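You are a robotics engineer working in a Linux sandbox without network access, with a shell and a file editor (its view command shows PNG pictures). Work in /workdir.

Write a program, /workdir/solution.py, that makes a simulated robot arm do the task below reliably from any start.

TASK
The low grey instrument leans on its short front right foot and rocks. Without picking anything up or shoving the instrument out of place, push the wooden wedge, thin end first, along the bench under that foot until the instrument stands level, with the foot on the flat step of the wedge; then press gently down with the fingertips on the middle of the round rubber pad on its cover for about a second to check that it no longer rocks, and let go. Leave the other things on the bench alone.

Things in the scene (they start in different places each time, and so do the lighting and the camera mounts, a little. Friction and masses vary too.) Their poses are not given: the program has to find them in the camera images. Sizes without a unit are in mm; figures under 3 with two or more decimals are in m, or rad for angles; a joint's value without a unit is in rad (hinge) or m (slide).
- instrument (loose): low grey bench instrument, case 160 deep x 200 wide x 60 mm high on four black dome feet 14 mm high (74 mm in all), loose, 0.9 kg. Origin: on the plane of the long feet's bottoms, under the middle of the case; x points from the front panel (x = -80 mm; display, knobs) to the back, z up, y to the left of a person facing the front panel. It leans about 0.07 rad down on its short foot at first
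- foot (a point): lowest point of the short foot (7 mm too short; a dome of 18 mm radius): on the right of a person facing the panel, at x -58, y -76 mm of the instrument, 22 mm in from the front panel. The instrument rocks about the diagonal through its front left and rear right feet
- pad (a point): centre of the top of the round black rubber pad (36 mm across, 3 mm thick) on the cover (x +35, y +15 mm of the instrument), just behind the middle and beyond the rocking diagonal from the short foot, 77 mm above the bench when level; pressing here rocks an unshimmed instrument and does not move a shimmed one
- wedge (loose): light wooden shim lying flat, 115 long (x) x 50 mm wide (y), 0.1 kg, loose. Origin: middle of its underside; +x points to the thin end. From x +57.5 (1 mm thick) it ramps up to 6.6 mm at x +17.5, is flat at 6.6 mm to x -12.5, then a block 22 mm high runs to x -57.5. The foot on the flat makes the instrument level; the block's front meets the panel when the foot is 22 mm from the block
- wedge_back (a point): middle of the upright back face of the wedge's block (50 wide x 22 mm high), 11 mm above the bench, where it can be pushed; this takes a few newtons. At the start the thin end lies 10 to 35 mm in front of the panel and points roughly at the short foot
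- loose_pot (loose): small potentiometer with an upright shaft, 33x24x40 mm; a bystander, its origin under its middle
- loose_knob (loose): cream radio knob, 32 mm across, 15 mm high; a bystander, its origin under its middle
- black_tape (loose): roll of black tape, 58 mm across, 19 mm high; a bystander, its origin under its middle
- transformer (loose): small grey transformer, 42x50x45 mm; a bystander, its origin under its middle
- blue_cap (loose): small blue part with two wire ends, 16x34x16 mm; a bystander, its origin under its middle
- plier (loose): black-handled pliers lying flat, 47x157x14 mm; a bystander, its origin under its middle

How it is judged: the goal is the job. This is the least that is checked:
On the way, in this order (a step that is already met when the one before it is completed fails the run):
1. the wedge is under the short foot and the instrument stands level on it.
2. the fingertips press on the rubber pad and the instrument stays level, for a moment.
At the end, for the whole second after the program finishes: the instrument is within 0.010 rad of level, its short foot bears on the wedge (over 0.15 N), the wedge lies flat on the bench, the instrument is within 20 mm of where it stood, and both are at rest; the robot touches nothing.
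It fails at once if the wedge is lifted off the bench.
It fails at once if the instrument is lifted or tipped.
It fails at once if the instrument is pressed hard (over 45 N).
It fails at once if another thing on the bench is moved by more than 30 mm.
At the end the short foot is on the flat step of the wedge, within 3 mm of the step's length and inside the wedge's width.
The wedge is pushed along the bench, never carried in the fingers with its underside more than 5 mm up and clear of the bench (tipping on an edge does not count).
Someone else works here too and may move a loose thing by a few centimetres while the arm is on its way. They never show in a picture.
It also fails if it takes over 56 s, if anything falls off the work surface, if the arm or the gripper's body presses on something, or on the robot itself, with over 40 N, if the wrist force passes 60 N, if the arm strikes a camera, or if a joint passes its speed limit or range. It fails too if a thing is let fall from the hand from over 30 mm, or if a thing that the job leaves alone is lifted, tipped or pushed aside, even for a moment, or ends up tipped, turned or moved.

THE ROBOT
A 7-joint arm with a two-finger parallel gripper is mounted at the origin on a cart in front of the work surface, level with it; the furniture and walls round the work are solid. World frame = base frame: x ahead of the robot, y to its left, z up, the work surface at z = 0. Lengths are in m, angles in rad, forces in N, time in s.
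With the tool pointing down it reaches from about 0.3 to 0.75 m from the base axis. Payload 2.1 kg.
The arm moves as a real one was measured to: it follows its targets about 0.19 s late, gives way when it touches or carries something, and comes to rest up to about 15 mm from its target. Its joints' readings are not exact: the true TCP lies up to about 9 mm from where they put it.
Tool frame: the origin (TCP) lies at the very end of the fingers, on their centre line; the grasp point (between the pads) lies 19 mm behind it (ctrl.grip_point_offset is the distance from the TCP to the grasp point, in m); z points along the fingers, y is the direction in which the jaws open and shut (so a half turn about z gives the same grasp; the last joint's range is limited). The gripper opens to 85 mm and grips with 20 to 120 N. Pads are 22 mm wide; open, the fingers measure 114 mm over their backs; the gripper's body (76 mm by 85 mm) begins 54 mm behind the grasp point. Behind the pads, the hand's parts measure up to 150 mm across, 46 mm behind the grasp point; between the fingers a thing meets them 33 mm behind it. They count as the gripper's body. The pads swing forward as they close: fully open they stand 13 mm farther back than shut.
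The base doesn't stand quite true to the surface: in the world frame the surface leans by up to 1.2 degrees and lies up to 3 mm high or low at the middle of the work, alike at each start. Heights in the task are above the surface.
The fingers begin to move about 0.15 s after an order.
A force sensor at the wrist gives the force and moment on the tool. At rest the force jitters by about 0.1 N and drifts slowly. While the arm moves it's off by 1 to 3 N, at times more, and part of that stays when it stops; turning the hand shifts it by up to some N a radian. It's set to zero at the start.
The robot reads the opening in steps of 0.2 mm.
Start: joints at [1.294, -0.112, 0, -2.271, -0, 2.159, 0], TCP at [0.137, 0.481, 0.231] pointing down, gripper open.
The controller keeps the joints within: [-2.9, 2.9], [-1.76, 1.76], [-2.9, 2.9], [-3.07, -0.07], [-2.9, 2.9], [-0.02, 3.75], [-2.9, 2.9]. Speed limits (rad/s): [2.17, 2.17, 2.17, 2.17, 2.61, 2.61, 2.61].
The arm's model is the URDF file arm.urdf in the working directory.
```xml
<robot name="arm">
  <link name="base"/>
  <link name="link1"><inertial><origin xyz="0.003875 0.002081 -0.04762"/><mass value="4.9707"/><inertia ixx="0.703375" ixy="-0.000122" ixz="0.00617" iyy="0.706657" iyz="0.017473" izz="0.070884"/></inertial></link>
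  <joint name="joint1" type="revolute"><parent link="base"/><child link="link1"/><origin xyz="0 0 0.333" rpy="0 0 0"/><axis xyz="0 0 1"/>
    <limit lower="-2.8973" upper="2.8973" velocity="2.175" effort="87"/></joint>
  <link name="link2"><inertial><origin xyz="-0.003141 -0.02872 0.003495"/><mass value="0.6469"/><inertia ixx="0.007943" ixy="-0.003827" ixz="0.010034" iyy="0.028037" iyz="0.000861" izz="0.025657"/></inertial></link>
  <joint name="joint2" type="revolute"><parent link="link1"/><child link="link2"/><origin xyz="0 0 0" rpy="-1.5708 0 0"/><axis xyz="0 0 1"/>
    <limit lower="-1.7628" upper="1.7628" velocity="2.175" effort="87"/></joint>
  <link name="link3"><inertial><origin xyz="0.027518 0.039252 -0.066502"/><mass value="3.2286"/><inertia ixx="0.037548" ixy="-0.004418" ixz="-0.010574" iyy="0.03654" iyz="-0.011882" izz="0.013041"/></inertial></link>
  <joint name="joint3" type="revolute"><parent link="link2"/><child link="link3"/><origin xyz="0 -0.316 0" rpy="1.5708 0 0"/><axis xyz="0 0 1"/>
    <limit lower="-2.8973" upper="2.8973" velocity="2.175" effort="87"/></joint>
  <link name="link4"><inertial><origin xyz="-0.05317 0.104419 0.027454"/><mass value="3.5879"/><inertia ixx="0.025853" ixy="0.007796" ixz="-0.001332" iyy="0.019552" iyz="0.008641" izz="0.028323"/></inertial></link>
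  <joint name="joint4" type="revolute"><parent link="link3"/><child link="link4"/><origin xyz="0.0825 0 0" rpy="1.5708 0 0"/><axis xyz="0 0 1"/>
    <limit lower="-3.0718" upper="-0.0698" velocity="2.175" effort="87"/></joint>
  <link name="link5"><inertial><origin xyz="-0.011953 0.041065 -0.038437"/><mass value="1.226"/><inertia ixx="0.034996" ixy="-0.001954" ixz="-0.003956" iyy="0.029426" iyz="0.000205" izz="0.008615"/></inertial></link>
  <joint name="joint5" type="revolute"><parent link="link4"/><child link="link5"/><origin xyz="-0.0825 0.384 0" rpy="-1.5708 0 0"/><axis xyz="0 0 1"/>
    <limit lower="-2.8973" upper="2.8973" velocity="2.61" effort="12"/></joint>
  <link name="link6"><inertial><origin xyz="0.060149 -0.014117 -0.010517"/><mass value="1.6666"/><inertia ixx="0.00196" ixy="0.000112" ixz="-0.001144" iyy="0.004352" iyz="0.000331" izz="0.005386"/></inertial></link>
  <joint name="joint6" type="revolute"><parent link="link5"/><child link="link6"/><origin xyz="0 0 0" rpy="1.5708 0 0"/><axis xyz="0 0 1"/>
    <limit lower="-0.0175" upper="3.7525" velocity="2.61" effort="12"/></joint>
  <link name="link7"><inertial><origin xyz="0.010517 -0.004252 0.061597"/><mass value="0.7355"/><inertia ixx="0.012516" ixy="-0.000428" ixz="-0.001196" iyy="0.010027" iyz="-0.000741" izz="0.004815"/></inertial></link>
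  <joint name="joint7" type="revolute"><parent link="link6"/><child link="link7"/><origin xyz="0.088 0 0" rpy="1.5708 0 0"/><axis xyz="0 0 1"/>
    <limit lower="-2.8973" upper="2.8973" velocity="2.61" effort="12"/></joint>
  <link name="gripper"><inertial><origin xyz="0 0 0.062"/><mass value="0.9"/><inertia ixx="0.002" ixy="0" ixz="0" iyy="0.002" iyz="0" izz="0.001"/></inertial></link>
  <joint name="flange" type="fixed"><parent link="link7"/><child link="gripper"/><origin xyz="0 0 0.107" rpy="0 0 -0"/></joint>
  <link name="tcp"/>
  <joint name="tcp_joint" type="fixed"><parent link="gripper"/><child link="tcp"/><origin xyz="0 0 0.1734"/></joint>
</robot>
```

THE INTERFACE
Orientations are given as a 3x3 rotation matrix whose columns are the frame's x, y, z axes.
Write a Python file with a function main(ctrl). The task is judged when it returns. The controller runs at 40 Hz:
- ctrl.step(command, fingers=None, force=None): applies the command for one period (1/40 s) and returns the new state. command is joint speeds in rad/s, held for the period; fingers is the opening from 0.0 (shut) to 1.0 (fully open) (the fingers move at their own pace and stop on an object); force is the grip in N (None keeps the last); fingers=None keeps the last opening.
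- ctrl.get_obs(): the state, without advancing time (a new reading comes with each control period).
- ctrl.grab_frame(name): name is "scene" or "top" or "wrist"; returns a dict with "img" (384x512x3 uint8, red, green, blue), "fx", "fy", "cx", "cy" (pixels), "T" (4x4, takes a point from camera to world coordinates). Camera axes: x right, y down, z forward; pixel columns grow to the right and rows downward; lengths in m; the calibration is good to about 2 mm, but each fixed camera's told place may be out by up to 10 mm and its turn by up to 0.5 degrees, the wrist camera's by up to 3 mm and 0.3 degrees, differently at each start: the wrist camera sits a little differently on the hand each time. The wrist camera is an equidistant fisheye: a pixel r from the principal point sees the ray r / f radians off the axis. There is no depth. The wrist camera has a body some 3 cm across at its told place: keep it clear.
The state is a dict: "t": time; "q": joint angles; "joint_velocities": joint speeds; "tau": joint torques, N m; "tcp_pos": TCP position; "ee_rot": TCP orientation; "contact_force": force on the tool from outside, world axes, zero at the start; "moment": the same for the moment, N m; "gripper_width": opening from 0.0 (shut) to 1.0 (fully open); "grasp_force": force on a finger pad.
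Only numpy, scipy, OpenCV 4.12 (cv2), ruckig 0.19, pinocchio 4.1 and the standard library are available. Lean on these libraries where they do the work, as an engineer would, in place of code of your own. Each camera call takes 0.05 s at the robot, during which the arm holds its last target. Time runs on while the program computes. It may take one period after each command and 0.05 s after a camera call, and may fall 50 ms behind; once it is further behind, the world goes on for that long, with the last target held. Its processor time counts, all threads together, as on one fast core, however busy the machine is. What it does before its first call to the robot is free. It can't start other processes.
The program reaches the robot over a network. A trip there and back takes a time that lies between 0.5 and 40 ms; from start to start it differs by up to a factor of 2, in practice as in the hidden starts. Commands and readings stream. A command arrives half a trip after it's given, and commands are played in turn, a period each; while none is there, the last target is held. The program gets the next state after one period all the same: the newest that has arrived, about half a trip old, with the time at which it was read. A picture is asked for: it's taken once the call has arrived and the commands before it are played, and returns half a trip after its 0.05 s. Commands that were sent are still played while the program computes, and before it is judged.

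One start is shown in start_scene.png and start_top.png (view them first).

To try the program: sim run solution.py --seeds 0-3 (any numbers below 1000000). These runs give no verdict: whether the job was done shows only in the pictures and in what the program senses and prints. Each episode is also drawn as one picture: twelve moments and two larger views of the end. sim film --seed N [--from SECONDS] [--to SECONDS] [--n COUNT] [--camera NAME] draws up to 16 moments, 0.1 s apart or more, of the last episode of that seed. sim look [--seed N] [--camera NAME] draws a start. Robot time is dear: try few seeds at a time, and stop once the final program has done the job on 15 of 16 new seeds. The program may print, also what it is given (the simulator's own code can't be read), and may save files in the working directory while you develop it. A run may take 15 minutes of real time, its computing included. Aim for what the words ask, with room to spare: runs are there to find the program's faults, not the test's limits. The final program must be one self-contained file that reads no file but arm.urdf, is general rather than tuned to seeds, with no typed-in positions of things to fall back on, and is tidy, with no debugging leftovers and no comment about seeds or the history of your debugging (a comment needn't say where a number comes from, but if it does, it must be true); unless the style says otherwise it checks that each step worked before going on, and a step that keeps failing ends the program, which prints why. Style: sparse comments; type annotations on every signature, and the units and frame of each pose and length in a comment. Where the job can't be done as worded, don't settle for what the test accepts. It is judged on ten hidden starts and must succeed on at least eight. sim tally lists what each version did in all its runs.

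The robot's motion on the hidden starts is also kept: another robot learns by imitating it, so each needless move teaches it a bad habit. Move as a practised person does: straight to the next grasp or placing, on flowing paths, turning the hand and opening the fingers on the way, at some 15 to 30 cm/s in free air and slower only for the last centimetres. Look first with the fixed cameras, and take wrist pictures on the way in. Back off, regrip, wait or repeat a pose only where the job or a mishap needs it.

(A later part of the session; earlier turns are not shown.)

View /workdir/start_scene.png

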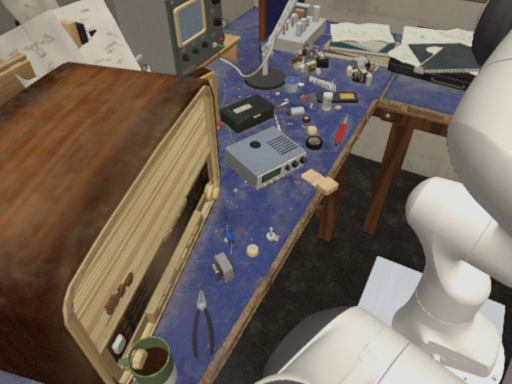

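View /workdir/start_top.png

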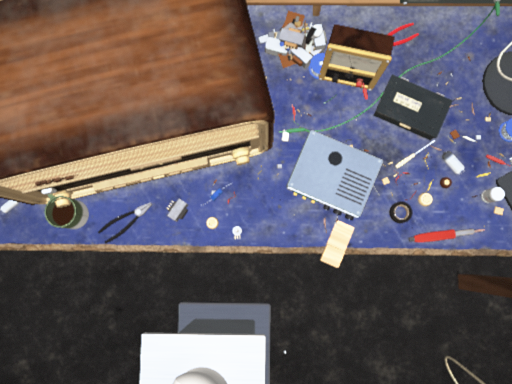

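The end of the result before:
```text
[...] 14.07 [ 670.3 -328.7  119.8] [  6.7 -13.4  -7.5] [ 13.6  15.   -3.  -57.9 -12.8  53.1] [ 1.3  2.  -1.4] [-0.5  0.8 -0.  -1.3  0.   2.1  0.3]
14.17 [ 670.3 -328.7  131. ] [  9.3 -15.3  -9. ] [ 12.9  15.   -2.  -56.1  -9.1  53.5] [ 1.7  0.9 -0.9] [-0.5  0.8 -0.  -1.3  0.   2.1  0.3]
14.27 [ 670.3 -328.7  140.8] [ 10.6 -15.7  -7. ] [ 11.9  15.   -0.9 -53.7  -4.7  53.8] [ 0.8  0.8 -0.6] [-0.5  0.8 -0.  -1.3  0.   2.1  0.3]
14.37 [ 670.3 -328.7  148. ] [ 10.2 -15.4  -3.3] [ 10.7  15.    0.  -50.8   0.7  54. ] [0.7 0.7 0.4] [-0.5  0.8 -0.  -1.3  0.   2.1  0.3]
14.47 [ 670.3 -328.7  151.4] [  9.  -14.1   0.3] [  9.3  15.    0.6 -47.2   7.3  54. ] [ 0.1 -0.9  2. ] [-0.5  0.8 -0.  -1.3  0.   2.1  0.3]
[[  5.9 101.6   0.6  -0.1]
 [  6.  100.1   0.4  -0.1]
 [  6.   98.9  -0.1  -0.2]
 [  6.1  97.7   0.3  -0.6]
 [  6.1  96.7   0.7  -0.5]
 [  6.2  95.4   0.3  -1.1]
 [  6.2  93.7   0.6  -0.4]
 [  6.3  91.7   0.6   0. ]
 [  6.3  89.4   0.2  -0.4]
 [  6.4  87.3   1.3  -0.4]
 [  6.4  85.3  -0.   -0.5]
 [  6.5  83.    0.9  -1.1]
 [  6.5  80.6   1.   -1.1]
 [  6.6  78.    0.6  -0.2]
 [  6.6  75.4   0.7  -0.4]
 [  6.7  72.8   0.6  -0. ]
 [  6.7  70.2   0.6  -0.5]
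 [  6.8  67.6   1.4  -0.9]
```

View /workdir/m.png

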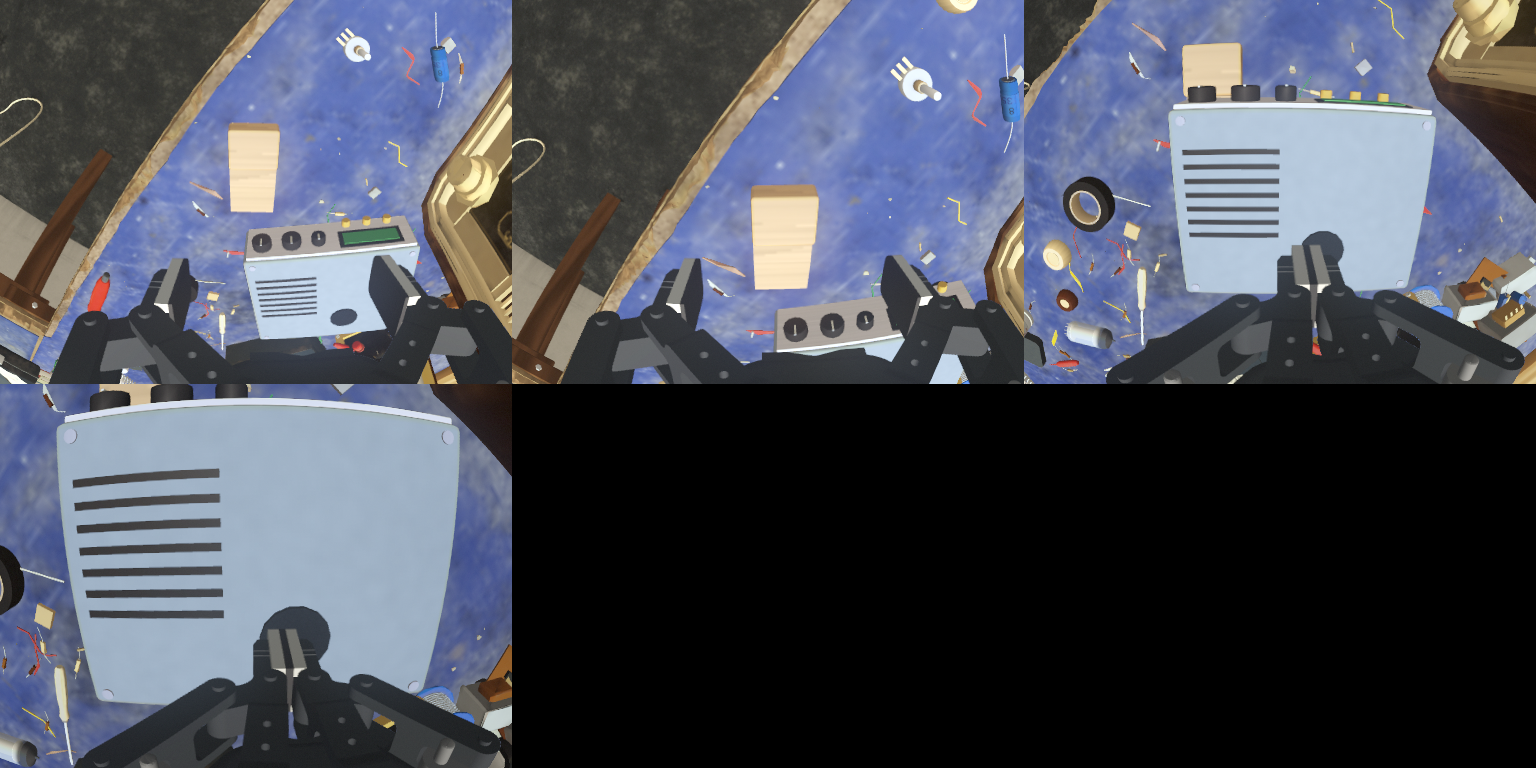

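```bash
cd /workdir; cat > t7.py <<'E'
import pickle,glob,numpy as np,pinocchio as pin
from scipy.optimize import least_squares
from scipy.ndimage import gaussian_filter1d as g
np.set_printoptions(precision=2,suppress=True,linewidth=170)
m=pin.buildModelFromUrdf('arm.urdf');D=m.createData();fid=m.getFrameId('tcp')
S=[]
for n in('327545','342360'):
    F,L=pickle.load(open(f'data/p_{n}.pkl','rb'));S.append((np.array([l[1] for l in L]),[l[2] for l in L]))
for n in glob.glob('data/r_*'):
    F,St,L,P=pickle.load(open(n,'rb'));S.append((F[0][1]['q']+np.cumsum([s[0] for s in St],0)/40,[s[1] for s in St]))
for sh in (0.5,1,1.5,2,2.5):
  X=[]
  for qt,O in S:
    t=np.array([o['t'] for o in O]);q=g(np.array([o['q'] for o in O]),1,axis=0);v=g(np.array([o['joint_velocities'] for o in O]),1,axis=0);a=np.gradient(v,axis=0)*40
    tau=g(np.array([o['tau'] for o in O]),1,axis=0)
    ok=(g((np.abs(np.gradient(t)-.025)>.01)*1.,2)<.01)&(np.array([np.linalg.norm(o['contact_force']) for o in O])<3.5)&(q[:,0]<9)&(t<12);ok[:4]=0
    i=np.arange(len(t));qs=g(np.array([np.interp(i-sh,i,c) for c in qt.T]).T,1,axis=0)
    J=np.array([pin.computeFrameJacobian(m,D,x,fid,pin.LOCAL_WORLD_ALIGNED).copy() for x in q])
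    G=np.array([pin.computeGeneralizedGravity(m,D,x).copy() for x in q]);dyn=np.array([pin.rnea(m,D,*x).copy() for x in zip(q,v,a)])-G
    X.append([x[ok] for x in (qs-q,v,a,J,dyn,tau-G)])
  e,v,a,J,dyn,tau=[np.concatenate(x) for x in zip(*X)]
  def KD(p):
    JJ=lambda a,b:np.einsum('nij,i,nik->njk',J,np.r_[[a]*3,[b]*3],J)
    return np.diag(p[:7])+JJ(p[7],p[8]),np.diag(p[9:16])+JJ(p[16],p[17])
  mv=lambda A,x:np.einsum('nij,nj->ni',A,x)
  def res(p):
    K,Dm=KD(p)
    return ((e-np.linalg.solve(K,(mv(Dm,v)+dyn+p[18]*a+p[19:26]*np.tanh(v/.01)+p[26:33])[...,None])[...,0])*(abs(v)>.015)).ravel()
  r=least_squares(res,np.r_[40,30,50,25,35,25,10,400,15,4,6,5,5,3,2,1,37,2,.1,np.ones(7)*.5,np.zeros(7)],loss='soft_l1',f_scale=.003,x_scale='jac',max_nfev=40)
  p=r.x;print(sh,r.cost,r.fun.reshape(-1,7).std(0)*1e3,'\n K',p[:9],'\n D',p[9:18],p[18],'\n f',p[19:26],p[26:])
print(tau.std(0),(tau-dyn).std(0))
E
python t7.py
```

```text
0.5 0.06948887632670377 [3.92 6.1  1.63 5.81 2.32 4.5  4.7 ] 
 K [ 36.5   21.7   40.51  31.54  85.63  37.96  24.94 241.94  25.32] 
 D [ 7.92  6.26  7.57  8.98 16.02  7.39  4.72 40.73  6.  ] 0.6352278865277564 
 f [0.62 0.72 0.54 0.75 3.01 0.87 0.88] [ 0.01 -0.81  0.05  0.77 -0.03  0.3  -0.06]
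1 0.06295098334898895 [3.79 5.72 1.52 5.52 2.11 4.07 4.39] 
 K [ 36.81  22.38  41.03  33.13  88.76  38.33  24.76 255.45  26.75] 
 D [ 7.53  6.37  7.18  9.03 15.69  6.99  4.4  40.3   5.96] 0.5624103906204783 
 f [0.63 0.74 0.55 0.79 3.09 0.89 0.88] [ 0.02 -0.84  0.06  0.78 -0.02  0.3  -0.06]
1.5 0.057866691146110184 [3.68 5.4  1.44 5.28 1.93 3.72 4.14] 
 K [ 36.79  23.64  41.46  34.34  91.26  38.53  24.57 266.34  27.85] 
 D [ 7.07  6.6   6.75  8.95 15.14  6.55  4.08 39.06  5.81] 0.4897257826111454 
 f [0.63 0.77 0.55 0.81 3.16 0.9  0.89] [ 0.02 -0.87  0.06  0.78 -0.    0.31 -0.05]
2 0.0538427478867515 [3.6  5.14 1.38 5.1  1.76 3.41 3.93] 
 K [ 36.52  25.58  41.94  35.56  93.65  38.82  24.48 276.41  28.82] 
 D [ 6.58  6.96  6.32  8.84 14.53  6.1   3.79 37.37  5.62] 0.41603173955582573 
 f [0.64 0.81 0.56 0.84 3.22 0.91 0.89] [ 0.03 -0.9   0.06  0.78  0.01  0.31 -0.05]
2.5 0.05091364936654701 [3.54 4.94 1.34 4.96 1.63 3.18 3.78] 
 K [ 35.97  28.07  42.44  36.82  95.62  39.07  24.42 285.3   29.46] 
 D [ 6.06  7.4   5.87  8.72 13.76  5.63  3.5  35.2   5.35] 0.34516977620116307 
 f [0.63 0.85 0.56 0.87 3.26 0.92 0.89] [ 0.03 -0.94  0.06  0.78  0.02  0.31 -0.04]
[0.98 1.29 0.77 0.96 1.07 0.57 0.37] [0.93 0.97 0.66 0.87 1.07 0.58 0.37]
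```

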